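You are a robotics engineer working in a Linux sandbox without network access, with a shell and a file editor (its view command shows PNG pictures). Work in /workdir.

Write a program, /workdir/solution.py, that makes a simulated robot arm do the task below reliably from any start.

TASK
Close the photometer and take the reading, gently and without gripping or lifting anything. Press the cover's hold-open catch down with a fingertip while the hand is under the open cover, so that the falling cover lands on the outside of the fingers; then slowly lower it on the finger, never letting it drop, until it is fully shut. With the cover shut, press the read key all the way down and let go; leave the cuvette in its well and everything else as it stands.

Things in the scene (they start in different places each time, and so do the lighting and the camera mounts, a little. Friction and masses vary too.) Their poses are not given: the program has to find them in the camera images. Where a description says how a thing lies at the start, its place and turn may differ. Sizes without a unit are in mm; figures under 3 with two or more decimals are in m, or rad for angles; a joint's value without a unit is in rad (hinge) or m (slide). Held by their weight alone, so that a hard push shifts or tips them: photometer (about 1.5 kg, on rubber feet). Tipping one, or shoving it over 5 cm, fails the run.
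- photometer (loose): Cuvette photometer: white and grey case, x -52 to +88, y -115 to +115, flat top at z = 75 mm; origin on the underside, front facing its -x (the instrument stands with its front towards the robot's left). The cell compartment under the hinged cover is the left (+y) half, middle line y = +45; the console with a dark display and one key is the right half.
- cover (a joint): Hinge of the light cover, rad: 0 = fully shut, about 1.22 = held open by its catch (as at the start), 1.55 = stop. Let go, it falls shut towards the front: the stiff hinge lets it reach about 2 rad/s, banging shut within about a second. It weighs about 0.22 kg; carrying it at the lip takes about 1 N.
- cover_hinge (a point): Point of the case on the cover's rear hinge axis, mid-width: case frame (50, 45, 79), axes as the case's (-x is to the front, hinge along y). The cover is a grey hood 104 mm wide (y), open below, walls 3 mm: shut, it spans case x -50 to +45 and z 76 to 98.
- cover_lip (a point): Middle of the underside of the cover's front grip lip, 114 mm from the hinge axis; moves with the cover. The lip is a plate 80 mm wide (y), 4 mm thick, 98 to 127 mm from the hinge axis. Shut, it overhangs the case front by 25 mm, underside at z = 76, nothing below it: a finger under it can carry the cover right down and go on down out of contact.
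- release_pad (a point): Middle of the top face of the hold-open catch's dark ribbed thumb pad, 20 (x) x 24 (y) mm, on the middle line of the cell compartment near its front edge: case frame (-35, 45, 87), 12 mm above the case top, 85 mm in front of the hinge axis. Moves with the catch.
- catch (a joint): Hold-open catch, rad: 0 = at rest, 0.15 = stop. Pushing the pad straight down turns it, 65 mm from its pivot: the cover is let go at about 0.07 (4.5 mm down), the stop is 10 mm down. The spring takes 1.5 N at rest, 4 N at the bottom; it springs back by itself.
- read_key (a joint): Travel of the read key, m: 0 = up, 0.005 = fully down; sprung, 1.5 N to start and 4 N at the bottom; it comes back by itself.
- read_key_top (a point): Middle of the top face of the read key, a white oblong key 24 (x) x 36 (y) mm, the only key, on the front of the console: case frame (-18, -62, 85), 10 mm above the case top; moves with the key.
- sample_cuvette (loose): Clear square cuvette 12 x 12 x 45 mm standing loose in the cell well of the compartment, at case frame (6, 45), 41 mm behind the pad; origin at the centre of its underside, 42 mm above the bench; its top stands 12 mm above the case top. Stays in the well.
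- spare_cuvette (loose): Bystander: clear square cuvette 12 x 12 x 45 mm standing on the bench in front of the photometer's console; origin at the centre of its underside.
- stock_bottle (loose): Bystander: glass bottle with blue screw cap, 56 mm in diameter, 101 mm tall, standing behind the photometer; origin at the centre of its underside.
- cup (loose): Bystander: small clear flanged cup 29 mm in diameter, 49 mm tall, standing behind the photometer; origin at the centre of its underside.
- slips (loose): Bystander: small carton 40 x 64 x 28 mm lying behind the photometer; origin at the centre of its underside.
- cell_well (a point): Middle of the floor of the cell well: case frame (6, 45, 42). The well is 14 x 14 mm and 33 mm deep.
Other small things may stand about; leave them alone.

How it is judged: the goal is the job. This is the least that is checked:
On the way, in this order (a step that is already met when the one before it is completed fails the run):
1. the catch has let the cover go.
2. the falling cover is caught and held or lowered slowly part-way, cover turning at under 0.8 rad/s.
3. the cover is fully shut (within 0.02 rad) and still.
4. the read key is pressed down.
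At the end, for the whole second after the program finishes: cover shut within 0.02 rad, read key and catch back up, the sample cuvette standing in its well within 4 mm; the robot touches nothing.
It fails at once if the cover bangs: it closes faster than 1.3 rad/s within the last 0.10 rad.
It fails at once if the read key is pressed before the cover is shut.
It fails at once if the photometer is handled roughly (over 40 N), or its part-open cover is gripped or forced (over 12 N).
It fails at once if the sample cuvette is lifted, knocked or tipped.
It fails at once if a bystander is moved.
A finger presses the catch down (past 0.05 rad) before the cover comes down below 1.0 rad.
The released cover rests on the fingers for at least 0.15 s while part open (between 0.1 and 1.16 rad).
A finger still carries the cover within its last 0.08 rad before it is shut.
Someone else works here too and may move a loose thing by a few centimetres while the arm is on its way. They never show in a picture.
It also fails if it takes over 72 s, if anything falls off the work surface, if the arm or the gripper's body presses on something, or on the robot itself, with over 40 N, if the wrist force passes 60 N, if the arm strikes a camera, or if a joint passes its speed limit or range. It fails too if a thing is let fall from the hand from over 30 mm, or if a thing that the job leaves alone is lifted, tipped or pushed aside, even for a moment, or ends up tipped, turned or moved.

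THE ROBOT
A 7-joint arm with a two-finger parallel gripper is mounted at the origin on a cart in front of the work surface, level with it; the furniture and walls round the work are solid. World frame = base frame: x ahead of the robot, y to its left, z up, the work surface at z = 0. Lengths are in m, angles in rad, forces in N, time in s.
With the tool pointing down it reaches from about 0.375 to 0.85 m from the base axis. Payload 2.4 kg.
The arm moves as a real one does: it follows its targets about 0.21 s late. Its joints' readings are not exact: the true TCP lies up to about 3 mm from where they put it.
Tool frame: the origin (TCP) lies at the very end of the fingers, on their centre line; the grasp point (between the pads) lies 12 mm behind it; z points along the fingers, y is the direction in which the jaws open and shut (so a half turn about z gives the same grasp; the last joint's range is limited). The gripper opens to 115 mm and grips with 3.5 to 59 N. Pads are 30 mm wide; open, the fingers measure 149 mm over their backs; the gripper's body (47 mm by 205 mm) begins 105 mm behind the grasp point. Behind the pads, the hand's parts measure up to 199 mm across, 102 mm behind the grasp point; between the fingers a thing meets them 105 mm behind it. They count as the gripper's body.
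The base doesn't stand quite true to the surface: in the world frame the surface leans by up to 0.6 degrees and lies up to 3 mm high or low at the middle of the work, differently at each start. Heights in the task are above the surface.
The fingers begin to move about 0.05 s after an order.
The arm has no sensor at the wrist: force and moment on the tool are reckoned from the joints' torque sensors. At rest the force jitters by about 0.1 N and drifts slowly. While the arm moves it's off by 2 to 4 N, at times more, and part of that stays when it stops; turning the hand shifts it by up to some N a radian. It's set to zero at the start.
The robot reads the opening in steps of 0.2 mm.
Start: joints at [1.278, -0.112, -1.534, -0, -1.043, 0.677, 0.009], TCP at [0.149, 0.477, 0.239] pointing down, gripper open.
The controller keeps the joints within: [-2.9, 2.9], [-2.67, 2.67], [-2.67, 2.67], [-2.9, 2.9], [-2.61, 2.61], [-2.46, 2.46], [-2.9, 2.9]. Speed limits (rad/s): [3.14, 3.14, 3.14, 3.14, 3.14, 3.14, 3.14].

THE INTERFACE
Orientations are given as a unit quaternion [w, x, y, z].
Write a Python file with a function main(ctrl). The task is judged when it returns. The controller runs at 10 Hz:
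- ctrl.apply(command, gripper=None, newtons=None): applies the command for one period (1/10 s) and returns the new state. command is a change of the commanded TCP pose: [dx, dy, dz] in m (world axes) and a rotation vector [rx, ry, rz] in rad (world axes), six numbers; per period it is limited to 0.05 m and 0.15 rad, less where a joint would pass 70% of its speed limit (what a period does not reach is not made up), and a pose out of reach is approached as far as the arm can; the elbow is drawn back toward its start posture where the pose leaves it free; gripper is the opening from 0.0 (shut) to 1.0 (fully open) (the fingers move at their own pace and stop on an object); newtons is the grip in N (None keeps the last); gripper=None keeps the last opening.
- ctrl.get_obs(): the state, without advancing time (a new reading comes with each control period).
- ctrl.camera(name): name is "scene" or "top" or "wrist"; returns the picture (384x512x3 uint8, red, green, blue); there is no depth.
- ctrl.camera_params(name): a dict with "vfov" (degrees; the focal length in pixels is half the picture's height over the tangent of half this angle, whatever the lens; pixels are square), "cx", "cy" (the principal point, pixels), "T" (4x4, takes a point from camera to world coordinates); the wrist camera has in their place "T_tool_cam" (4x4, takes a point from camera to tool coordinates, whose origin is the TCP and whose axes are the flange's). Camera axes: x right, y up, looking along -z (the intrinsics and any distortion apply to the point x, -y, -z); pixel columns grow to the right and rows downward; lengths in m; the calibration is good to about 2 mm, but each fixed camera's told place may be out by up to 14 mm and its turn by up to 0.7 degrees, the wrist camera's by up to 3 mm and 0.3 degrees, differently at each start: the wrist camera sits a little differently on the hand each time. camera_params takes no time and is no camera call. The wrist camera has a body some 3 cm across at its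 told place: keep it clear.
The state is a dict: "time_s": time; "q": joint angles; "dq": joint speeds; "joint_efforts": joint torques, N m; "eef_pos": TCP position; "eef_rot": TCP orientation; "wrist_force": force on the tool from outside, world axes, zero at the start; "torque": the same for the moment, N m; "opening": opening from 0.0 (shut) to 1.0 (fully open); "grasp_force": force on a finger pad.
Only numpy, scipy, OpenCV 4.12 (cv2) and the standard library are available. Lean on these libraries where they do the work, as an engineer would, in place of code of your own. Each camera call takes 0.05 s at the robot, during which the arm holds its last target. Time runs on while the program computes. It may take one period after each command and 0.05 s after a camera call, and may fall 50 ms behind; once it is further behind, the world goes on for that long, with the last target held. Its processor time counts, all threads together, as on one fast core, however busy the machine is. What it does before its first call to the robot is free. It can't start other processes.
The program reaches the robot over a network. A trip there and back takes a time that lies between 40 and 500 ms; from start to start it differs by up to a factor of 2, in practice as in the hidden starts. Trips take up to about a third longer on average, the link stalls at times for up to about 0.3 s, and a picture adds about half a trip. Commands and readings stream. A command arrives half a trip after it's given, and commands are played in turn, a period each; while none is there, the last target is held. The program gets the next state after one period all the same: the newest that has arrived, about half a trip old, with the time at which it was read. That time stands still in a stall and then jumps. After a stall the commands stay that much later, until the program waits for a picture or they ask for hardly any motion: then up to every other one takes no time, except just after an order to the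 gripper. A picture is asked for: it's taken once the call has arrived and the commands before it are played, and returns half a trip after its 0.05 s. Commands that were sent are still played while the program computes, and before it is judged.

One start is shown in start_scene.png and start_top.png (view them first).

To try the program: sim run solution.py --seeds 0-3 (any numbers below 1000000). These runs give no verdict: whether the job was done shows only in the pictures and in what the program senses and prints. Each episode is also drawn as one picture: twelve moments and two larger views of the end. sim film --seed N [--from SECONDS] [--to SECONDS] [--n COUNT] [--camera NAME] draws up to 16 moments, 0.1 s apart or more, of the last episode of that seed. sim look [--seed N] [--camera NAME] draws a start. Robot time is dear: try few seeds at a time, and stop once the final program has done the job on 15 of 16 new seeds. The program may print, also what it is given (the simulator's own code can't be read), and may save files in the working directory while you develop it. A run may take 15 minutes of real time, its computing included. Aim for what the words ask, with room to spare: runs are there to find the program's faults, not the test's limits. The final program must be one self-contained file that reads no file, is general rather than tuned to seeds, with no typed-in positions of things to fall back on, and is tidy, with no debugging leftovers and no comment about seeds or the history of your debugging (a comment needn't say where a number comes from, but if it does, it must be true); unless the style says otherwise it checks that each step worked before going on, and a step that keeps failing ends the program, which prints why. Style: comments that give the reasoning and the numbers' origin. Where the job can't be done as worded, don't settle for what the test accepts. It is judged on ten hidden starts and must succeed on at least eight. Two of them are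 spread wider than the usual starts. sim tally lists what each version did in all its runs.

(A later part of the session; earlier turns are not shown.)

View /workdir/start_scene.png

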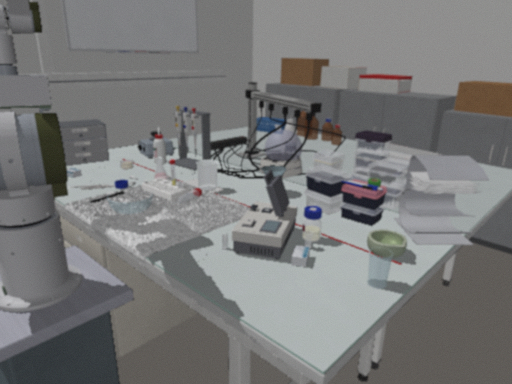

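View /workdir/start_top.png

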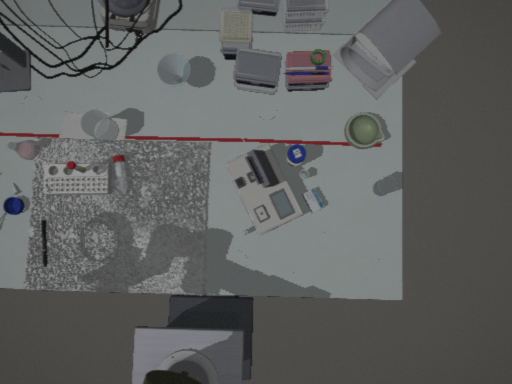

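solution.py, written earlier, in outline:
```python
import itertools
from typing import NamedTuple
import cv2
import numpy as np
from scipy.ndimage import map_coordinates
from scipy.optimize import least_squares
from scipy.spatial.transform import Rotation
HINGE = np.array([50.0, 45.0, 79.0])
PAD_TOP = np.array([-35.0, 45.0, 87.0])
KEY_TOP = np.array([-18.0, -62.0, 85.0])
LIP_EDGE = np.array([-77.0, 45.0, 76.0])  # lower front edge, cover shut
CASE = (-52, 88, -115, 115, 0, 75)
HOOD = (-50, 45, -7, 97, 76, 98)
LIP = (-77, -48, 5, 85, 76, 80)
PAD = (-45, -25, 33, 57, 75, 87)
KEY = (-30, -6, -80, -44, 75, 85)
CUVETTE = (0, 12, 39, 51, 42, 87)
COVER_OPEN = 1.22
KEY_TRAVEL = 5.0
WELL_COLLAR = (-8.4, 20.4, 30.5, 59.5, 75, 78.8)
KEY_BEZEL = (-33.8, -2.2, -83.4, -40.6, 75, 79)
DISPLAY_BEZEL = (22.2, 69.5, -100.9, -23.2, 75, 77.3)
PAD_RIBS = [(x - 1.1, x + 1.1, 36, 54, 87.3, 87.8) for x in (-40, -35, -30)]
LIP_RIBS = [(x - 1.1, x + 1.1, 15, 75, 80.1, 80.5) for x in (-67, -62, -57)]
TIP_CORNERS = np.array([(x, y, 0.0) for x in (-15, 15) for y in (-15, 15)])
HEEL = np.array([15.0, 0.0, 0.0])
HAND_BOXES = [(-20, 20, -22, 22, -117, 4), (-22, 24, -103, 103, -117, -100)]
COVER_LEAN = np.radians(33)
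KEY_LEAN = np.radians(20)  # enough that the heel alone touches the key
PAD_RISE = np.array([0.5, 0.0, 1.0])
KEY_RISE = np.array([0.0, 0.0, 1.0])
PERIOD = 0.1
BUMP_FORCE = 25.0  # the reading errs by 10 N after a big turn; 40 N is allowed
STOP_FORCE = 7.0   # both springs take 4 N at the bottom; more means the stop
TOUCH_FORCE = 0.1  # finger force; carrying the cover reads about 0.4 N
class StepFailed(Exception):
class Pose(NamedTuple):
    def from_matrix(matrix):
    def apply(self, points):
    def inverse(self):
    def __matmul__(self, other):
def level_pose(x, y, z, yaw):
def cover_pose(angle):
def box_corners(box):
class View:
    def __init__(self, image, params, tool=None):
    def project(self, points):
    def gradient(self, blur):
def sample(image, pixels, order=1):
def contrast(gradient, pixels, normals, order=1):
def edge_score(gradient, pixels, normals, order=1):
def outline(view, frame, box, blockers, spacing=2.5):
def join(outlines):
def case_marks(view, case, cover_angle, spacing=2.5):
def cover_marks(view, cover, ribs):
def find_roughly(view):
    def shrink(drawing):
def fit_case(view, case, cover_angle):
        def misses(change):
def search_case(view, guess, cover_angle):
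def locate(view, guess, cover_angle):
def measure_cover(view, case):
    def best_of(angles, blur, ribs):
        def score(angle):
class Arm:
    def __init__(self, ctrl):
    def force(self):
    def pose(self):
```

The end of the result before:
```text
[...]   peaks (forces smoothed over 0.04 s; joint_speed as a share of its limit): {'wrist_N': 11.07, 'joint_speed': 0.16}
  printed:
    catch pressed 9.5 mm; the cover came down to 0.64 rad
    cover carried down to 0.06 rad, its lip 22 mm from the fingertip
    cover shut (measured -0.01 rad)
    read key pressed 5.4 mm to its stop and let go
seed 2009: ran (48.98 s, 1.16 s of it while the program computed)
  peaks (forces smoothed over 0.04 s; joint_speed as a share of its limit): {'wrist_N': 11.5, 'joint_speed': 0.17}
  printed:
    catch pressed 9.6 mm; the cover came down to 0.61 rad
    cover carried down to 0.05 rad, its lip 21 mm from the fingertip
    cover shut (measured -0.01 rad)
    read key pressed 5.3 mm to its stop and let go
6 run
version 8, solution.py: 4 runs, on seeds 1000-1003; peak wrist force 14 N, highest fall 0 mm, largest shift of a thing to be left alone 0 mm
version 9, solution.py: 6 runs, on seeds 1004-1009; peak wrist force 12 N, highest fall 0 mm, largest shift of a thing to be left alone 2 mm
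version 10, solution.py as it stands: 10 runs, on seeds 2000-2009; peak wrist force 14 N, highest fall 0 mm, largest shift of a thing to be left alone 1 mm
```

```bash
cd /workdir; rm -f fl.txt; for s in 1004 1005 1006 1007 1008 1009 2000 2001 2002 2003 2004 2005 2006 2007 2008 2009; do sim film --seed $s --from 0 --to 46 --n 4 --camera top | cut -d' ' -f2 >> fl.txt; done; python3 -c "
import cv2,numpy as np
o=[];e=[]
for f in open('fl.txt').read().split():
  im=cv2.imread(f);H,W=im.shape[:2];nc=2 if H>W/2 else 4;w=W//nc;h=w*3//4
  fr=[im[(i//nc)*h:(i//nc+1)*h,(i%nc)*w:(i%nc+1)*w] for i in range(4)]
  d=cv2.convertScaleAbs(cv2.absdiff(fr[0],fr[3]),alpha=5)
  for L,x in((o,d),(e,fr[2])):
    x=cv2.resize(x[:int(h*.8),:int(w*.8)],(440,330));cv2.putText(x,f[-8:-4],(350,20),0,.6,(0,255,255),2);L.append(x)
print(im.shape)
for n,L in(('m',o),('z',e)):cv2.imwrite(n+'.png',np.vstack([np.hstack(L[i:i+4]) for i in range(0,16,4)]))"
```

View /workdir/m.png

View /workdir/z.png

```text
(900, 1200, 3)
```

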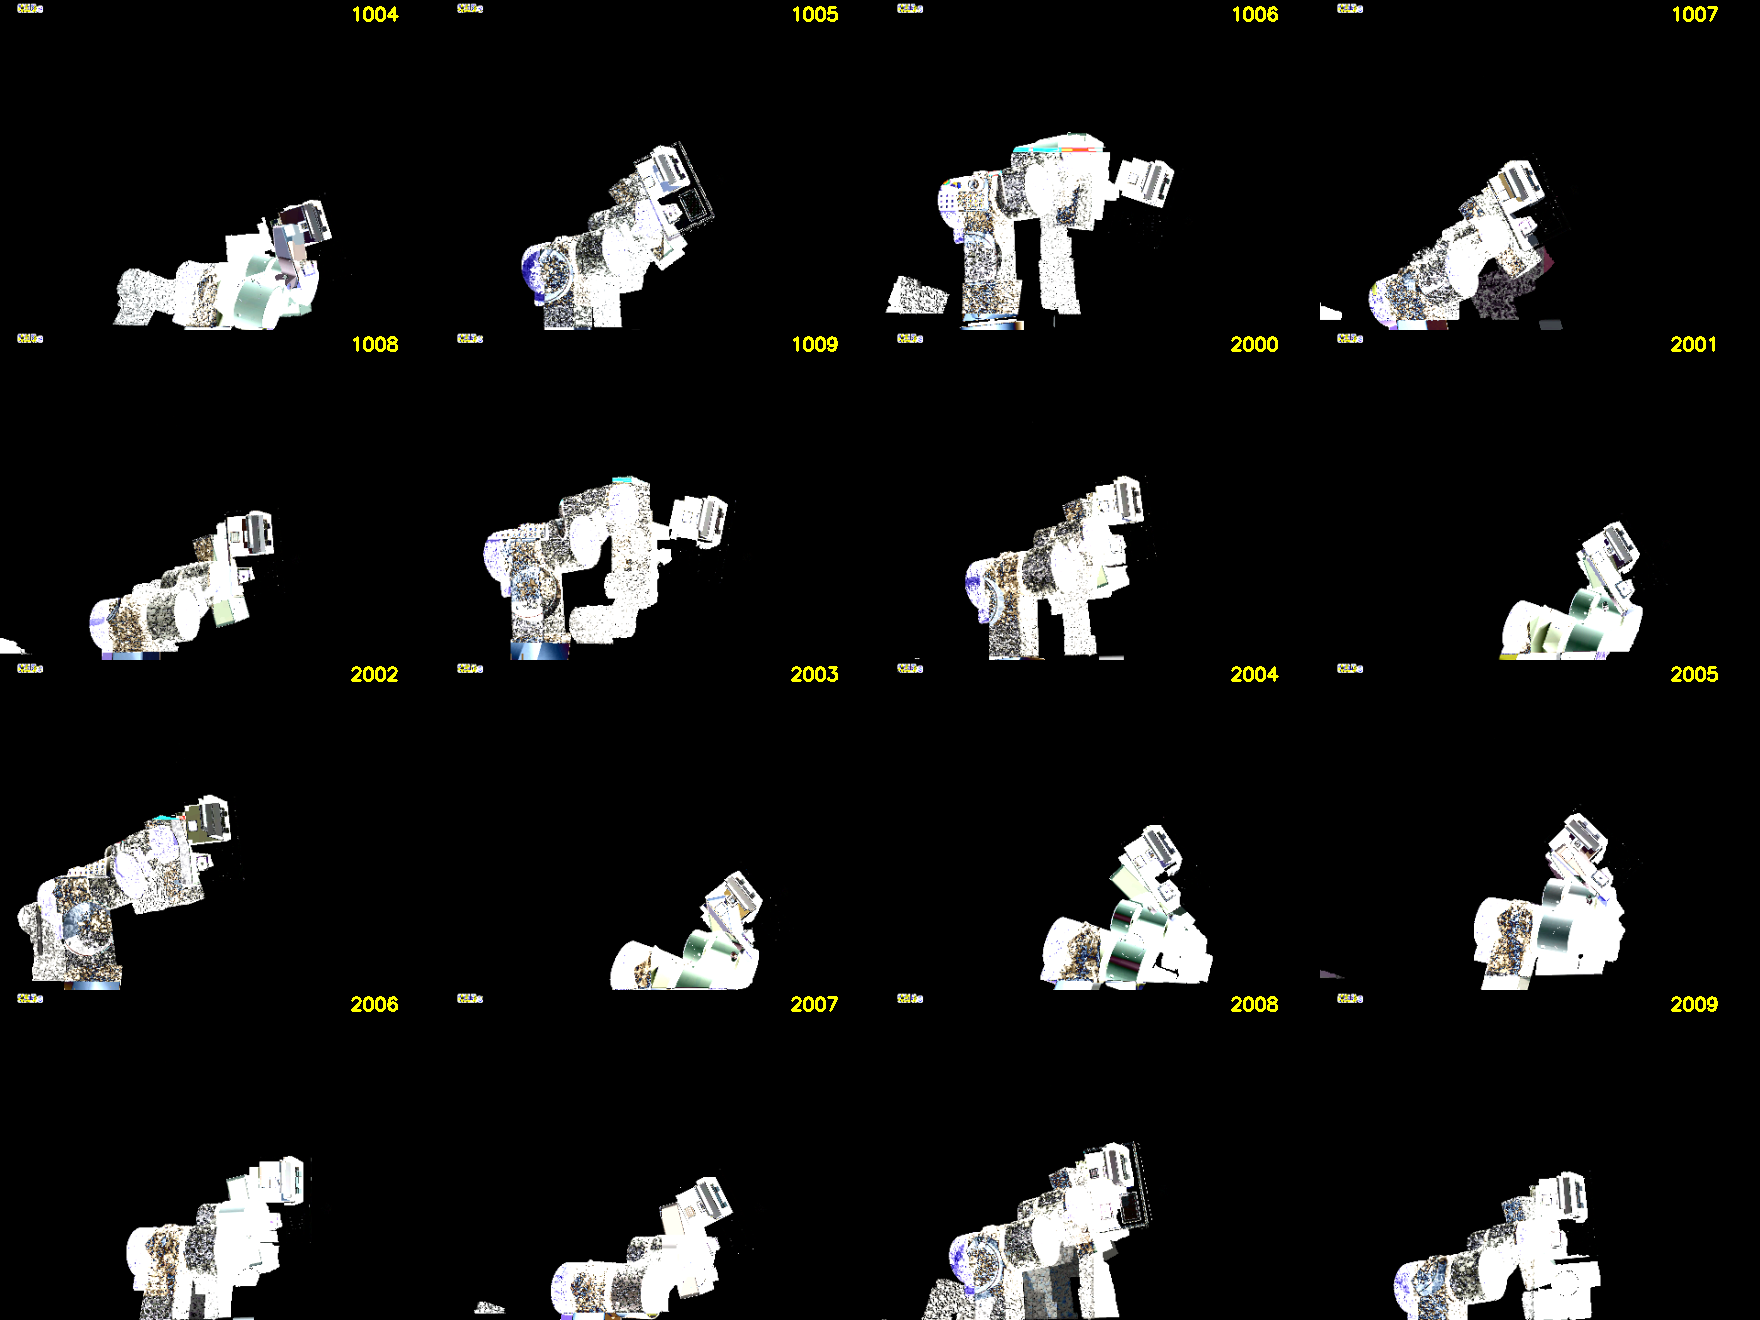

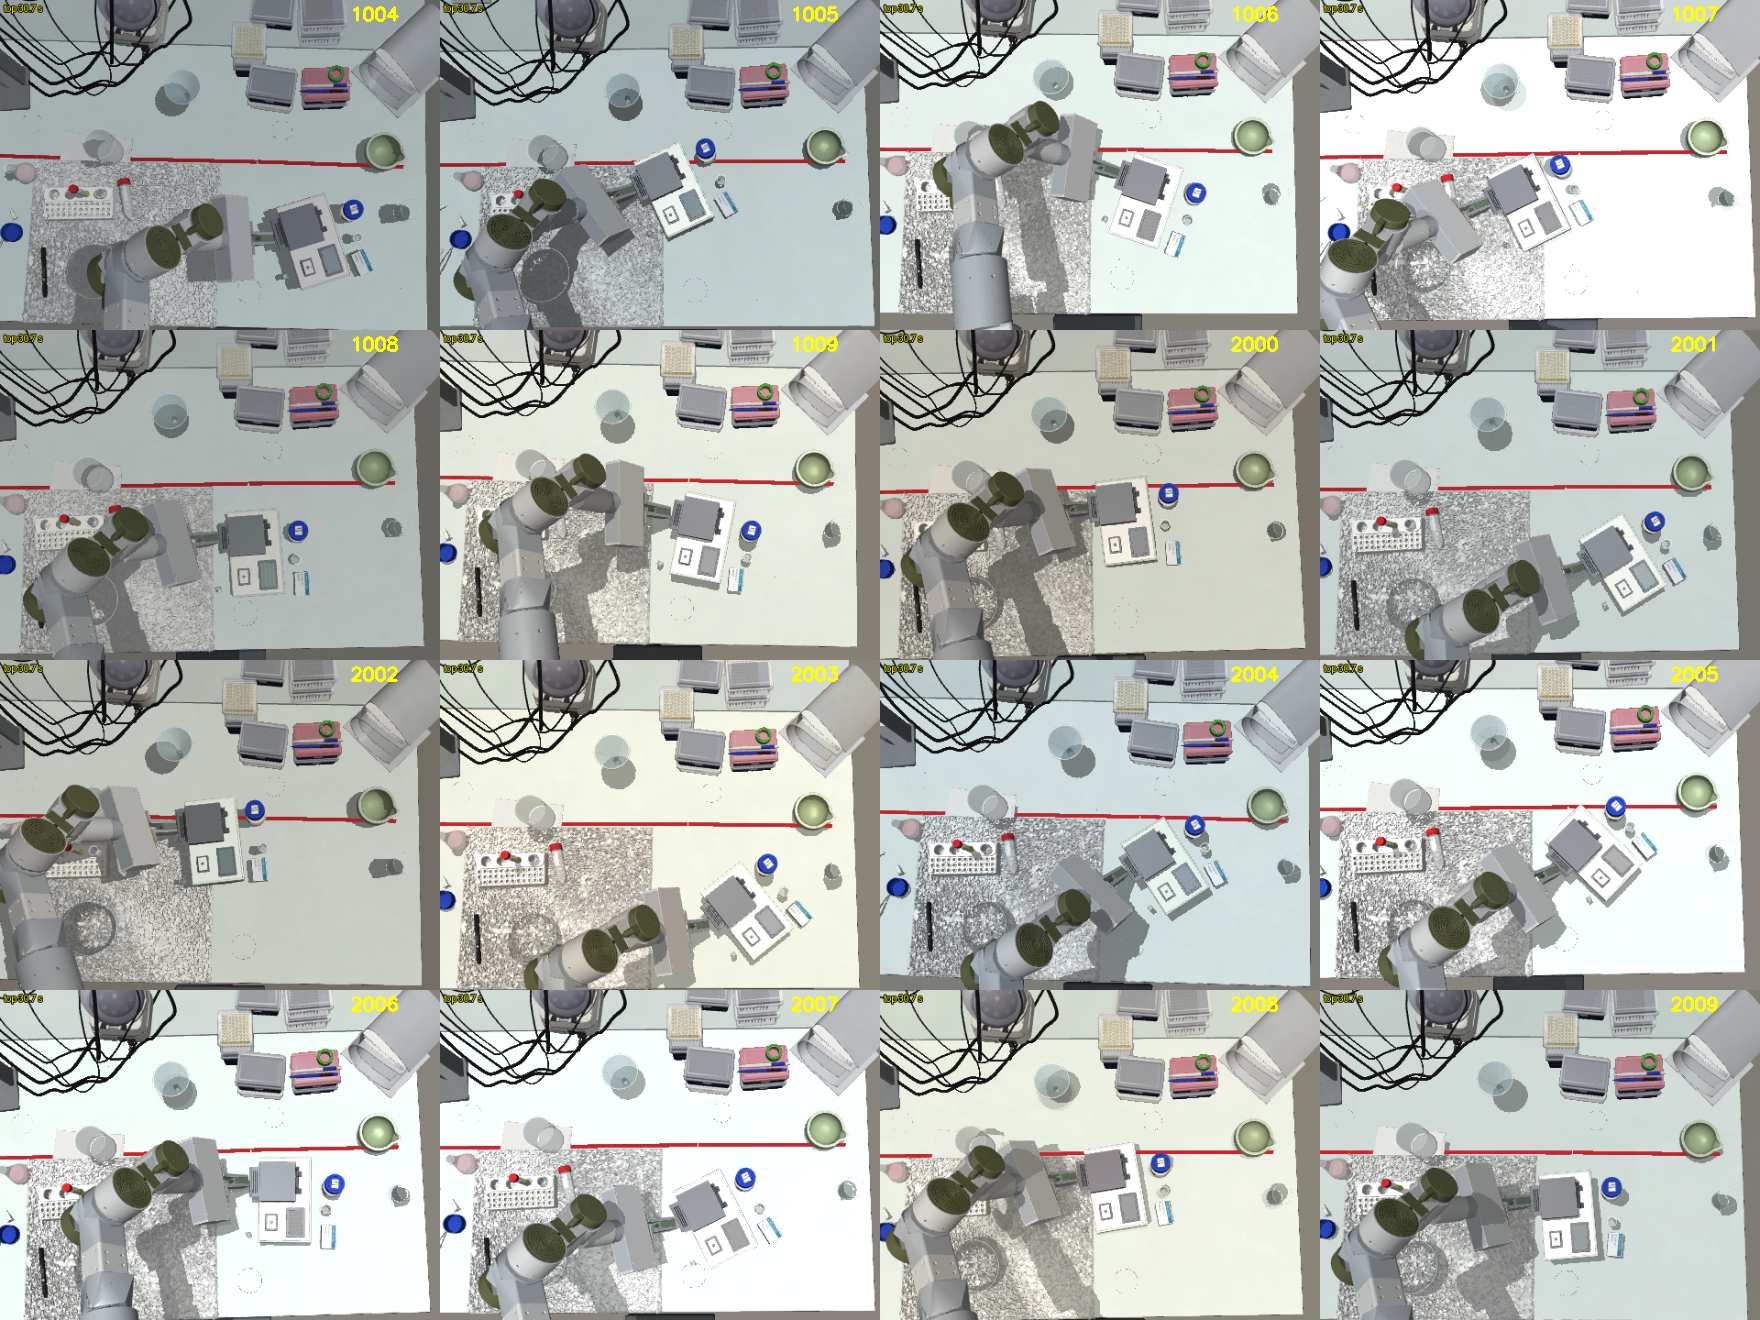

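```bash
cd /workdir; rm -f fl.txt; for s in 1005 2008; do for r in "0 12" "12 21" "21 36" "36 48"; do set -- $r; sim film --seed $s --from $1 --to $2 --n 4 --camera top | cut -d' ' -f2 >> fl.txt; done; done; python3 -c "
import cv2,numpy as np
o=[]
for j,f in enumerate(open('fl.txt').read().split()):
  im=cv2.imread(f);w,h=600,450
  fr=[im[(i//2)*h:(i//2+1)*h,(i%2)*w:(i%2+1)*w] for i in range(4)];T=np.linspace(*[(0,12),(12,21),(21,36),(36,48)][j%4],4)
  for i in range(3):
    x=cv2.resize(cv2.convertScaleAbs(cv2.absdiff(fr[i],fr[i+1]),alpha=5)[140:280,200:340],None,fx=2,fy=2);cv2.putText(x,'%d-%d'%(T[i],T[i+1]),(190,20),0,.6,(0,255,255),2);o.append(x)
cv2.imwrite('m.png',np.vstack([np.hstack(o[i:i+6]) for i in range(0,24,6)]))"
```

View /workdir/m.png

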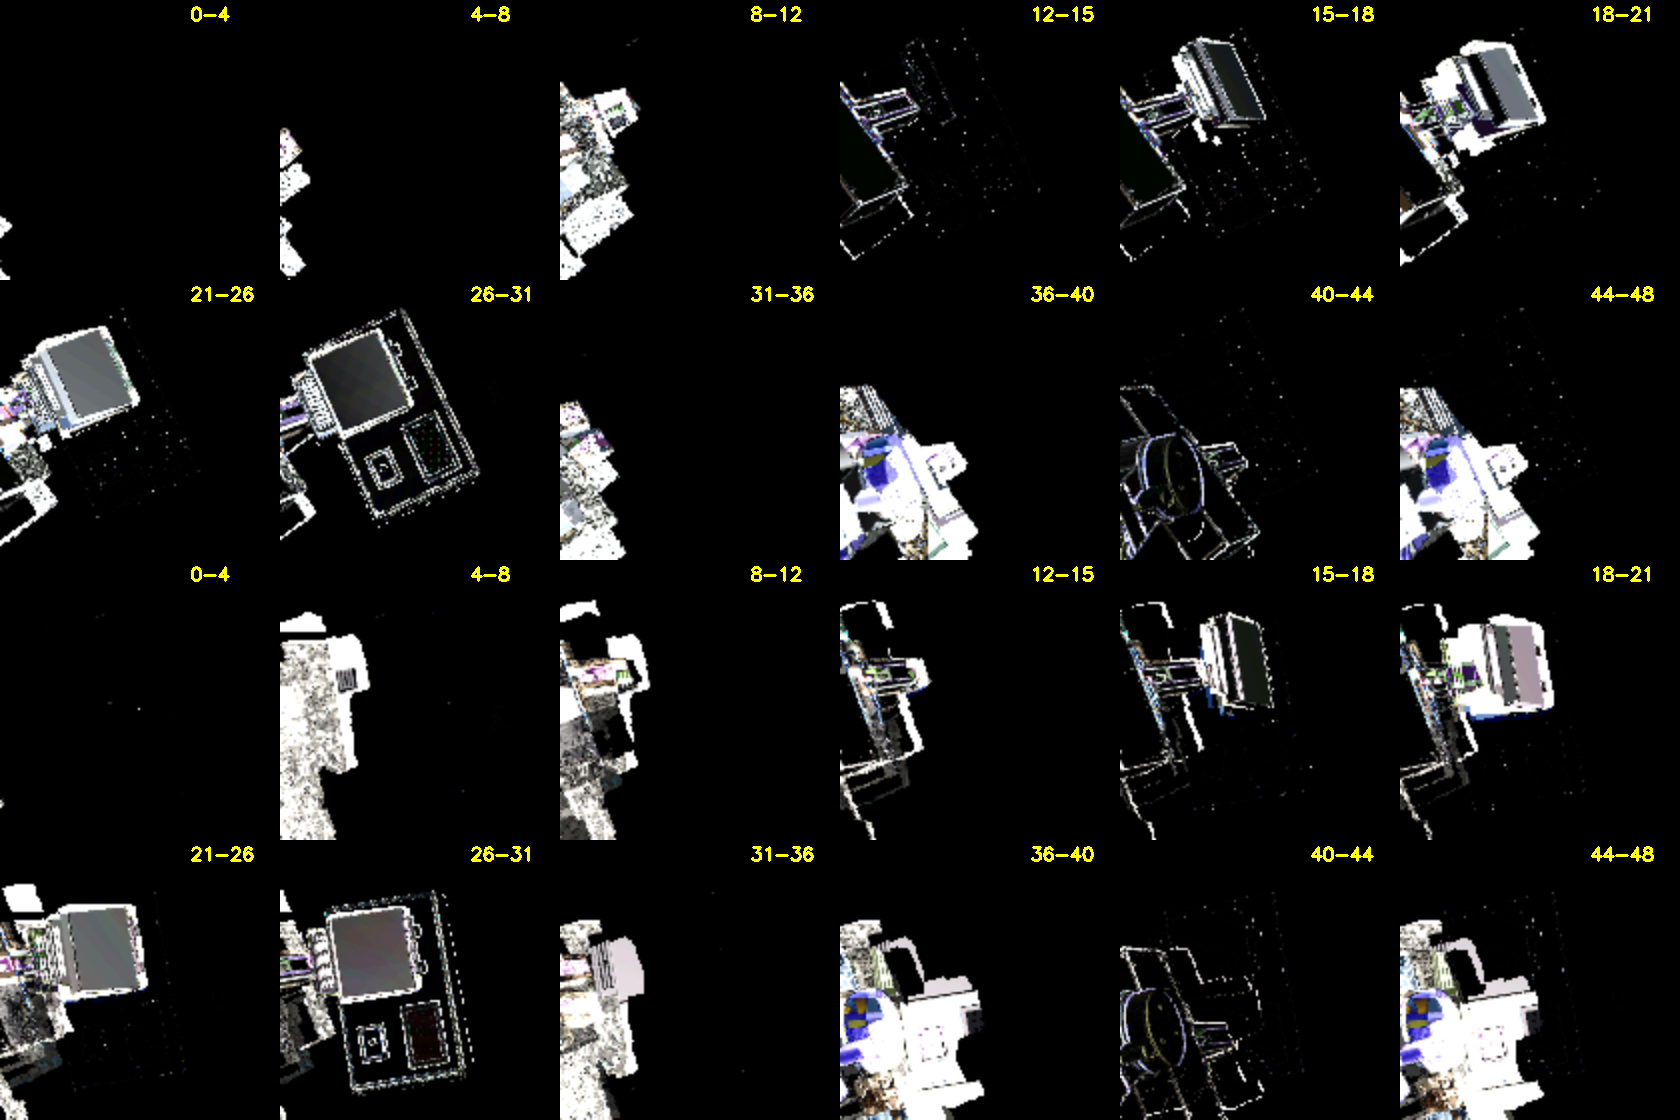

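```bash
cd /workdir; cat solution.py wrap.py > dev.py; sim run dev.py --seeds 2008 | tee o.txt; cat > lo.py <<'E'
from solution import *
import pickle,sys
np.set_printoptions(suppress=True,precision=1,linewidth=160)
L=pickle.load(open('d/r_%s.pkl'%sys.argv[1],'rb'));case=Pose(*[c for c in L['calls'] if c[1]=='cov'][1][2]);h=Hand(case)
for o,c in L['st']:
  if float(sys.argv[2])<o['time_s']<float(sys.argv[3]):
    p=Pose(o['eef_pos']*1e3,Rotation.from_quat(np.roll(o['eef_rot'],-1)));print('%.1f'%o['time_s'],case.inverse().apply(p.apply(HEEL)),'%.3f %.1f'%tuple(h.carried(p)),case.rot.inv().apply(c[:3])*1e3,case.rot.inv().apply(o['wrist_force']),round(o['grasp_force'],2))
E
python3 lo.py $(awk '/log 0/{print $2}' o.txt) 24.5 32.5
```

```text
seed 2008: ran (48.52 s, 0.92 s of it while the program computed)
  peaks (forces smoothed over 0.04 s; joint_speed as a share of its limit): {'wrist_N': 10.93, 'joint_speed': 0.16}
  printed:
      0.1 find_roughly 600.0 -100.0 0.0 yaw -82.0
      7.9 fit_case 605.1 -89.4 -0.6 yaw -81.1 sup 0.98 hd 12
      9.7 fit_case 605.1 -89.1 -2.2 yaw -81.1 sup 0.97 hd 12
      11.1 fit_case 605.1 -88.9 -1.7 yaw -81.0 sup 0.92 hd 12
      11.1 measure_cover 1.225 (carry [ 0.63 31.95])
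      11.3 press [0.  9.7] heel [-4.2 -0.2 -8.4]
      19.8 measure_cover 0.635 (carry [ 0.67 73.31])
    catch pressed 9.7 mm; the cover came down to 0.64 rad
    cover carried down to 0.06 rad, its lip 22 mm from the fingertip
      19.9 lower_cover load left at [ 0.056 21.411] rate 0.06 gaps 0 maxgrasp 0.5
      34.3 fit_case 604.8 -87.8 -1.7 yaw -81.3 sup 0.99 hd 12
      34.3 measure_cover -0.010 (carry [-6.000e-02 -9.258e+01])
    cover shut (measured -0.01 rad)
      36.2 fit_case 604.7 -87.9 0.4 yaw -81.2 sup 1.00 hd 12
      37.5 fit_case 604.4 -87.7 0.2 yaw -81.1 sup 1.00 hd 12
      37.5 press [1.  5.4] heel [ 0.1 -0.2 -6.8]
    read key pressed 5.4 mm to its stop and let go
    log 0.42075 joint margin 0.84 q3max -1.41
seed 2008 drawn, picture: /workdir/pics/film_36_2008.png
1 run
24.5 [-74.   44.3  92.3] 0.488 32.3 [-0.9 -0.  -1.5] [-0.1 -5.   0.4] 0.31
24.6 [-74.9  44.5  90.8] 0.474 32.1 [-0.9  0.  -1.5] [-0.2 -5.   0.4] 0.31
24.7 [-75.8  44.6  89.4] 0.460 31.9 [-0.9 -0.  -1.6] [-0.2 -5.2  0.7] 0.31
24.8 [-76.6  44.7  88. ] 0.446 31.7 [-0.8  0.  -1.6] [-0.2 -4.5  0.8] 0.31
24.9 [-77.4  44.8  86.6] 0.432 31.4 [-0.8 -0.  -1.6] [-0.4 -4.5  1.1] 0.31
25.0 [-78.3  44.8  85.1] 0.417 31.2 [-0.8  0.  -1.6] [-0.4 -4.3  1.5] 0.32
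25.1 [-79.1  44.8  83.5] 0.403 31.0 [-0.8 -0.  -1.6] [-0.4 -4.4  1.4] 0.32
25.2 [-80.   44.8  81.9] 0.387 30.7 [-0.7  0.  -1.6] [-0.1 -4.3  1.5] 0.32
25.3 [-80.8  44.8  80.2] 0.371 30.5 [-0.7 -0.  -1.6] [-0.1 -4.6  1.7] 0.33
25.4 [-81.6  44.8  78.6] 0.356 30.3 [-0.7  0.  -1.6] [-0.2 -4.6  1.6] 0.33
25.5 [-82.1  44.8  77.4] 0.345 30.1 [-0.6  0.  -1.6] [-0.4 -4.9  1.5] 0.33
25.5 [-82.1  44.8  77.4] 0.345 30.1 [-0.6 -0.  -1.6] [-0.4 -4.9  1.5] 0.33
25.7 [-83.6  44.8  73.9] 0.313 29.6 [-0.6 -0.  -1.5] [-0.7 -5.   1.4] 0.34
25.8 [-84.2  44.7  72.5] 0.300 29.4 [-0.5 -0.  -1.5] [-0.9 -5.1  1.2] 0.35
25.9 [-84.5  44.8  71.7] 0.293 29.3 [-0.5  0.  -1.5] [-0.8 -5.5  1.5] 0.35
26.0 [-85.   44.8  70.4] 0.281 29.1 [-0.4  0.  -1.4] [-0.7 -5.1  1.3] 0.35
26.1 [-85.5  44.8  68.9] 0.267 28.9 [-0.4 -0.  -1.4] [-0.5 -5.2  1.3] 0.35
26.2 [-86.   44.8  67.4] 0.253 28.7 [-0.4 -0.  -1.3] [-0.8 -5.   1.5] 0.35
26.3 [-86.5  44.8  65.9] 0.240 28.5 [-0.3 -0.  -1.3] [-0.5 -5.   1.4] 0.35
26.4 [-86.9  44.8  64.6] 0.228 28.3 [-0.3  0.  -1.2] [-0.8 -4.7  1.7] 0.36
26.5 [-87.4  44.8  63.1] 0.215 28.1 [-0.3 -0.  -1.2] [-0.7 -4.6  1.9] 0.36
26.6 [-87.7  44.7  61.9] 0.204 27.9 [-0.3  0.  -1.1] [-0.9 -4.9  2. ] 0.36
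26.7 [-88.1  44.8  60.5] 0.191 27.7 [-0.2 -0.  -1. ] [-0.8 -4.6  1.9] 0.37
26.8 [-88.4  44.8  59.3] 0.181 27.6 [-0.2 -0.  -1. ] [-1.3 -4.5  1.7] 0.37
26.9 [-88.7  44.8  58. ] 0.170 27.4 [-0.2 -0.  -0.9] [-1.2 -4.4  1.8] 0.37
27.0 [-89.   44.8  56.9] 0.160 27.2 [-0.2  0.  -0.8] [-1.1 -4.5  1.7] 0.38
27.1 [-89.2  44.8  55.9] 0.151 27.1 [-0.1  0.  -0.7] [-1.1 -4.6  1.6] 0.38
27.2 [-89.4  44.8  54.9] 0.142 26.9 [-0.1  0.  -0.7] [-1.3 -4.8  1.7] 0.38
27.3 [-89.6  44.8  54. ] 0.134 26.8 [-0.1 -0.  -0.6] [-1.5 -4.9  1.5] 0.38
27.4 [-89.8  44.8  53.2] 0.127 26.7 [-0.1 -0.  -0.5] [-1.6 -4.9  1.7] 0.39
27.5 [-89.9  44.7  52.4] 0.120 26.6 [-0.1 -0.  -0.4] [-1.6 -4.9  1.7] 0.39
27.6 [-90.   44.7  51.8] 0.115 26.5 [-0.   0.  -0.3] [-1.5 -5.   1.8] 0.39
27.7 [-90.1  44.8  51.2] 0.109 26.4 [-0.   0.  -0.2] [-1.6 -5.   1.9] 0.4
27.8 [-90.2  44.8  50.5] 0.103 26.3 [-0.  -0.  -0.1] [-1.7 -4.9  1.9] 0.39
27.9 [-90.3  44.7  50. ] 0.098 26.3 [-0.  0. -0.] [-1.5 -4.9  1.7] 0.4
28.0 [-90.4  44.7  49.7] 0.096 26.2 [-0.  0.  0.] [-1.6 -5.   1.7] 0.4
28.1 [-90.4  44.7  49.6] 0.095 26.2 [-0.1 -0.   0. ] [-1.7 -5.1  1.6] 0.4
28.2 [-90.4  44.7  49.5] 0.094 26.2 [-0.2  0.   0. ] [-1.7 -5.   1.7] 0.41
28.3 [-90.5  44.8  49.5] 0.093 26.1 [-0.3  0.   0. ] [-1.6 -5.   1.6] 0.41
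28.4 [-90.6  44.8  49.4] 0.092 25.9 [-0.3 -0.   0. ] [-1.6 -5.   1.5] 0.41
28.5 [-90.8  44.8  49.3] 0.089 25.6 [-0.4 -0.   0. ] [-1.4 -5.   1.4] 0.41
28.6 [-91.1  44.8  49.2] 0.085 25.1 [-0.5 -0.   0. ] [-1.4 -5.   1. ] 0.41
28.7 [-91.4  44.8  49.1] 0.081 24.6 [-0.5  0.   0. ] [-1.5 -5.   1.1] 0.41
28.8 [-91.8  44.8  49. ] 0.075 23.9 [-0.6  0.   0. ] [-1.2 -5.   1.2] 0.41
28.9 [-92.3  44.8  48.9] 0.068 23.1 [-0.6  0.   0. ] [-1.1 -5.   1. ] 0.41
29.0 [-92.7  44.8  48.8] 0.063 22.4 [-0.7 -0.   0. ] [-0.9 -5.   1.3] 0.18
29.1 [-93.2  44.9  48.8] 0.056 21.4 [-0.7  0.   0. ] [-0.6 -5.   1.4] 0.08
29.2 [-93.8  44.8  48.5] 0.048 20.4 [-0.7  0.   0. ] [-0.4 -5.1  1.2] 0.05
29.3 [-94.5  44.8  48.4] 0.039 19.2 [-0.8 -0.   0. ] [-0.5 -5.1  1.1] 0.0
29.4 [-95.2  45.2  49. ] 0.035 17.9 [-0.8  0.   0. ] [-0.8 -5.2  0.9] 0.0
29.5 [-95.8  45.3  49.5] 0.031 16.8 [-0.8 -0.   0. ] [-0.8 -5.4  0.8] 0.0
29.6 [-96.3  45.2  49.7] 0.026 15.7 [-0.8 -0.   0. ] [-0.8 -5.5  0.6] 0.0
29.7 [-97.2  45.1  49.7] 0.015 14.2 [-0.7  0.   0. ] [-0.7 -4.9  0.6] 0.0
29.8 [-98.   45.   49.5] 0.003 12.5 [-0.7  0.   0. ] [-0.8 -4.9  0.6] 0.0
29.9 [-99.   44.9  49.5] -0.009 10.6 [-0.7 -0.   0. ] [-0.6 -5.   0.7] 0.0
30.0 [-99.7  44.8  49.5] -0.019 9.1 [-0.6  0.   0. ] [-0.6 -4.8  0.6] 0.0
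30.1 [-100.5   44.8   49.5] -0.029 7.6 [-0.6  0.   0. ] [-0.5 -4.9  0.5] 0.0
30.2 [-101.2   44.8   49.5] -0.040 6.1 [-0.5  0.   0. ] [-0.4 -5.   0.6] 0.0
30.3 [-101.8   44.8   49.5] -0.048 4.8 [-0.5 -0.   0. ] [-0.4 -4.9  0.4] 0.0
30.4 [-102.5   44.8   49.4] -0.058 3.4 [-0.4 -0.   0. ] [-0.2 -4.9  0.1] 0.0
30.5 [-103.1   44.7   49.4] -0.066 2.2 [-0.3 -0.   0. ] [-0.3 -5.   0.2] 0.0
30.6 [-103.5   44.7   49.4] -0.072 1.3 [-0.3  0.   0. ] [-0.2 -4.9  0.2] 0.0
30.7 [-103.9   44.7   49.4] -0.079 0.3 [-0.2  0.   0. ] [-0.1 -4.8  0.3] 0.0
30.8 [-104.3   44.7   49.4] -0.084 -0.6 [-0.1 -0.   0. ] [-0.1 -4.8  0.1] 0.0
30.9 [-104.6   44.7   49.4] -0.089 -1.2 [-0.  0.  0.] [-0.2 -4.8  0.2] 0.0
31.0 [-104.8   44.7   49.4] -0.092 -1.7 [0. 0. 0.] [-0.1 -4.7  0.3] 0.0
31.1 [-104.9   44.7   49.4] -0.094 -1.9 [0. 0. 0.] [-0.1 -4.7  0.2] 0.0
31.2 [-105.    44.7   49.4] -0.095 -2.1 [0. 0. 0.] [-0.2 -4.6  0.2] 0.0
31.3 [-105.    44.7   49.4] -0.095 -2.1 [-0.5  0.   0.7] [-0.2 -4.6  0.1] 0.0
31.4 [-105.    44.7   49.4] -0.095 -2.2 [-1.4 -0.   2.2] [-0.2 -4.6  0.1] 0.0
31.5 [-105.2   44.7   49.5] -0.096 -2.4 [-2.2 -0.   3.5] [-0.1 -4.4  0.1] 0.0
31.6 [-105.6   44.3   50. ] -0.099 -3.4 [-3.   0.   4.7] [-0.1 -4.3 -0. ] 0.0
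31.7 [-106.8   43.8   50.9] -0.108 -5.9 [-3.7  0.   5.8] [-0.3 -4.3 -0.5] 0.0
31.8 [-108.4   43.2   52.4] -0.120 -9.3 [-4.2 -0.   6.6] [-0.4 -4.1 -0.4] 0.0
31.9 [-111.7   43.5   58.3] -0.113 -15.2 [-4.5  0.   7.1] [ 0.3 -5.3 -0.1] 0.0
32.0 [-115.3   44.5   64.6] -0.104 -21.5 [-4.7 -0.   7.4] [ 0.3 -5.2 -0.3] 0.0
32.1 [-119.7   44.7   72.1] -0.099 -29.6 [-4.7 -0.   7.4] [ 0.1 -4.7 -0.9] 0.0
32.2 [-123.7   44.7   78.6] -0.098 -37.1 [-4.5  0.   7.1] [ 0.5 -3.9 -1. ] 0.0
32.3 [-128.7   44.8   86.6] -0.096 -46.3 [-4.2 -0.   6.6] [ 0.7 -3.9 -0.8] 0.0
32.4 [-132.9   44.9   93.3] -0.096 -54.2 [-3.7  0.   5.8] [ 0.8 -4.2 -0.9] 0.0
```

```bash
cd /workdir; sim tally | tail -1; rm -f fl.txt; for s in 1005 2008; do sim film --seed $s --from 26 --to 31 --n 16 --camera top | cut -d' ' -f2 >> fl.txt; done; sim film --seed 1005 --from 26 --to 31 --n 16 --camera wrist; cp pics/$(ls -t pics | head -1) z.png; python3 -c "
import cv2,numpy as np
o=[]
for j,f in enumerate(open('fl.txt').read().split()):
  im=cv2.imread(f);w,h=300,225
  fr=[im[(i//4)*h:(i//4+1)*h,(i%4)*w:(i%4+1)*w] for i in range(16)];T=np.linspace(26,31,16)
  for i in range(16):
    x=cv2.resize(cv2.convertScaleAbs(cv2.absdiff(fr[i],fr[max(i-1,0)]),alpha=5)[70:140,100:170],None,fx=3,fy=3);cv2.putText(x,'%.1f'%T[i],(150,20),0,.6,(0,255,255),2);o.append(x)
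cv2.imwrite('m.png',np.vstack([np.hstack(o[i:i+8]) for i in range(0,32,8)]))"
```

View /workdir/m.png

View /workdir/z.png

```text
version 11, dev.py: 1 runs, on seeds 2008; peak wrist force 11 N, highest fall 0 mm, largest shift of a thing to be left alone 1 mm
picture: /workdir/pics/part_31_1005.png
```

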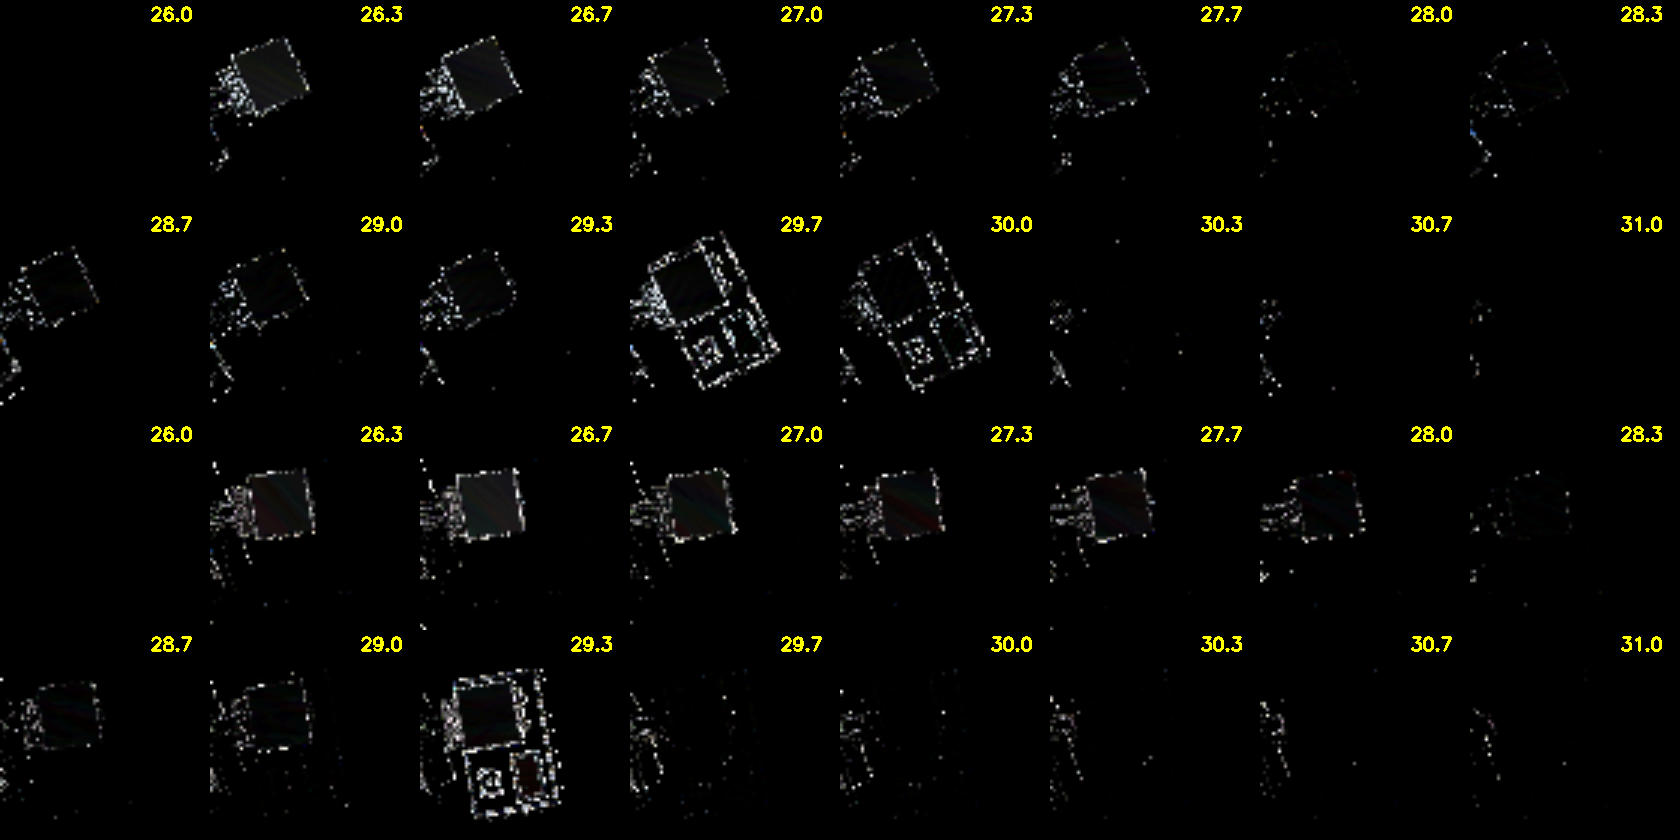

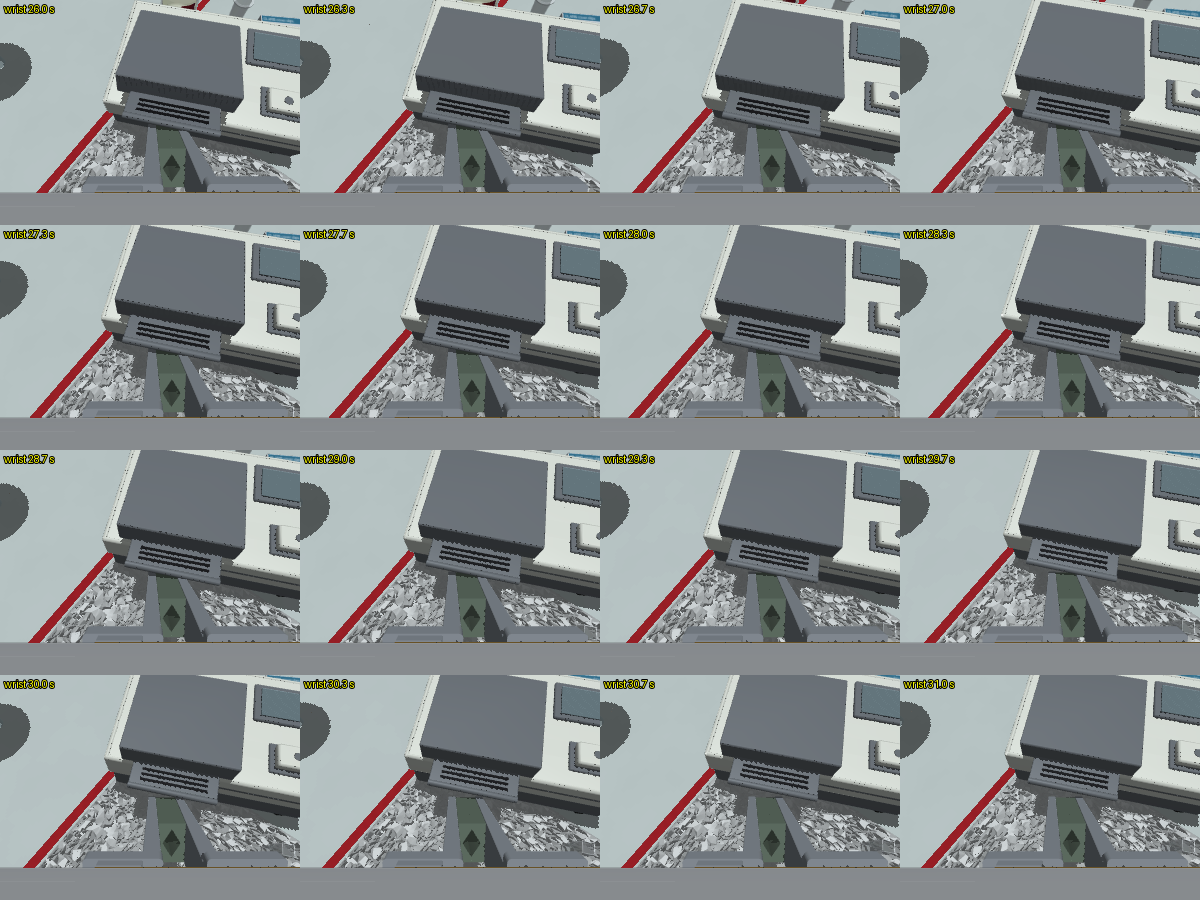

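```bash
cd /workdir; sim run solution.py --seeds 2010-2015 | grep -v drawn; sim tally | tail -4; python3 -c "
import cv2,glob,numpy as np,os
o=[cv2.resize(cv2.imread(max(glob.glob('pics/film_*_%d.png'%s),key=os.path.getmtime))[675:,:600],(400,300)) for s in range(2000,2016)]
cv2.imwrite('m.png',np.vstack([np.hstack(o[i:i+4]) for i in range(0,16,4)]))"; grep -nE "seed|open\(|pickle|debug" solution.py
```

View /workdir/m.png

```text
seed 2010: ran (48.59 s, 1.18 s of it while the program computed)
  peaks (forces smoothed over 0.04 s; joint_speed as a share of its limit): {'wrist_N': 12.16, 'joint_speed': 0.16}
  printed:
    catch pressed 9.6 mm; the cover came down to 0.66 rad
    cover carried down to 0.03 rad, its lip 17 mm from the fingertip
    cover shut (measured -0.01 rad)
    read key pressed 5.3 mm to its stop and let go
seed 2011: ran (49.14 s, 0.88 s of it while the program computed)
  peaks (forces smoothed over 0.04 s; joint_speed as a share of its limit): {'wrist_N': 11.95, 'joint_speed': 0.17}
  printed:
    catch pressed 9.5 mm; the cover came down to 0.64 rad
    cover carried down to -0.01 rad, its lip 11 mm from the fingertip
    cover shut (measured -0.00 rad)
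    read key pressed 5.4 mm to its stop and let go
seed 2012: ran (50.89 s, 0.89 s of it while the program computed)
  peaks (forces smoothed over 0.04 s; joint_speed as a share of its limit): {'wrist_N': 13.82, 'joint_speed': 0.23}
  printed:
    catch pressed 9.7 mm; the cover came down to 0.60 rad
    cover carried down to 0.03 rad, its lip 16 mm from the fingertip
    cover shut (measured -0.02 rad)
    read key pressed 5.4 mm to its stop and let go
seed 2013: ran (50.08 s, 0.87 s of it while the program computed)
  peaks (forces smoothed over 0.04 s; joint_speed as a share of its limit): {'wrist_N': 11.95, 'joint_speed': 0.28}
  printed:
    catch pressed 9.8 mm; the cover came down to 0.66 rad
    cover carried down to 0.01 rad, its lip 13 mm from the fingertip
    cover shut (measured -0.02 rad)
    read key pressed 5.3 mm to its stop and let go
seed 2014: ran (46.22 s, 0.85 s of it while the program computed)
  peaks (forces smoothed over 0.04 s; joint_speed as a share of its limit): {'wrist_N': 11.2, 'joint_speed': 0.17}
  printed:
    catch pressed 9.5 mm; the cover came down to 0.69 rad
    cover carried down to 0.02 rad, its lip 15 mm from the fingertip
    cover shut (measured -0.00 rad)
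    read key pressed 5.3 mm to its stop and let go
seed 2015: ran (50.48 s, 1.24 s of it while the program computed)
  peaks (forces smoothed over 0.04 s; joint_speed as a share of its limit): {'wrist_N': 12.6, 'joint_speed': 0.27}
  printed:
    catch pressed 9.5 mm; the cover came down to 0.62 rad
    cover carried down to 0.04 rad, its lip 17 mm from the fingertip
    cover shut (measured -0.01 rad)
    read key pressed 5.4 mm to its stop and let go
6 run
version 8, solution.py: 4 runs, on seeds 1000-1003; peak wrist force 14 N, highest fall 0 mm, largest shift of a thing to be left alone 0 mm
version 9, solution.py: 6 runs, on seeds 1004-1009; peak wrist force 12 N, highest fall 0 mm, largest shift of a thing to be left alone 2 mm
version 10, solution.py as it stands: 16 runs, on seeds 2000-2015; peak wrist force 14 N, highest fall 0 mm, largest shift of a thing to be left alone 1 mm
version 11, dev.py: 1 runs, on seeds 2008; peak wrist force 11 N, highest fall 0 mm, largest shift of a thing to be left alone 1 mm
```

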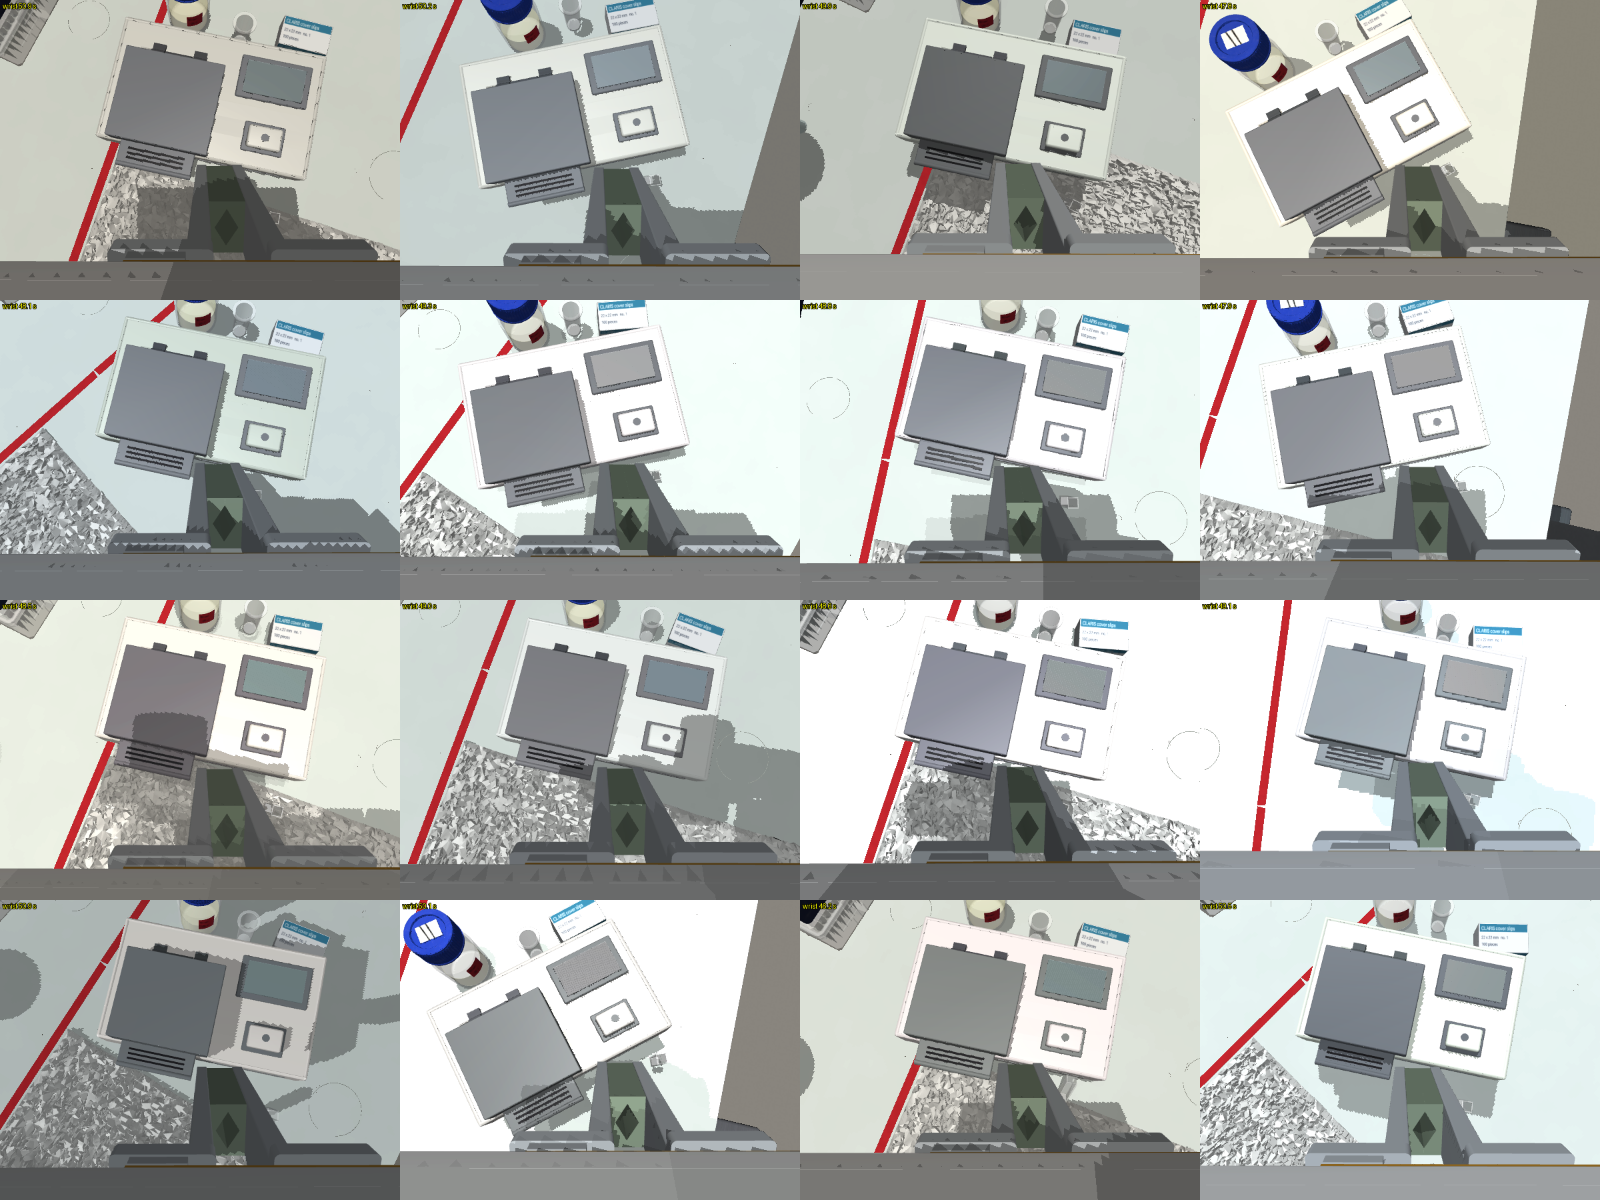

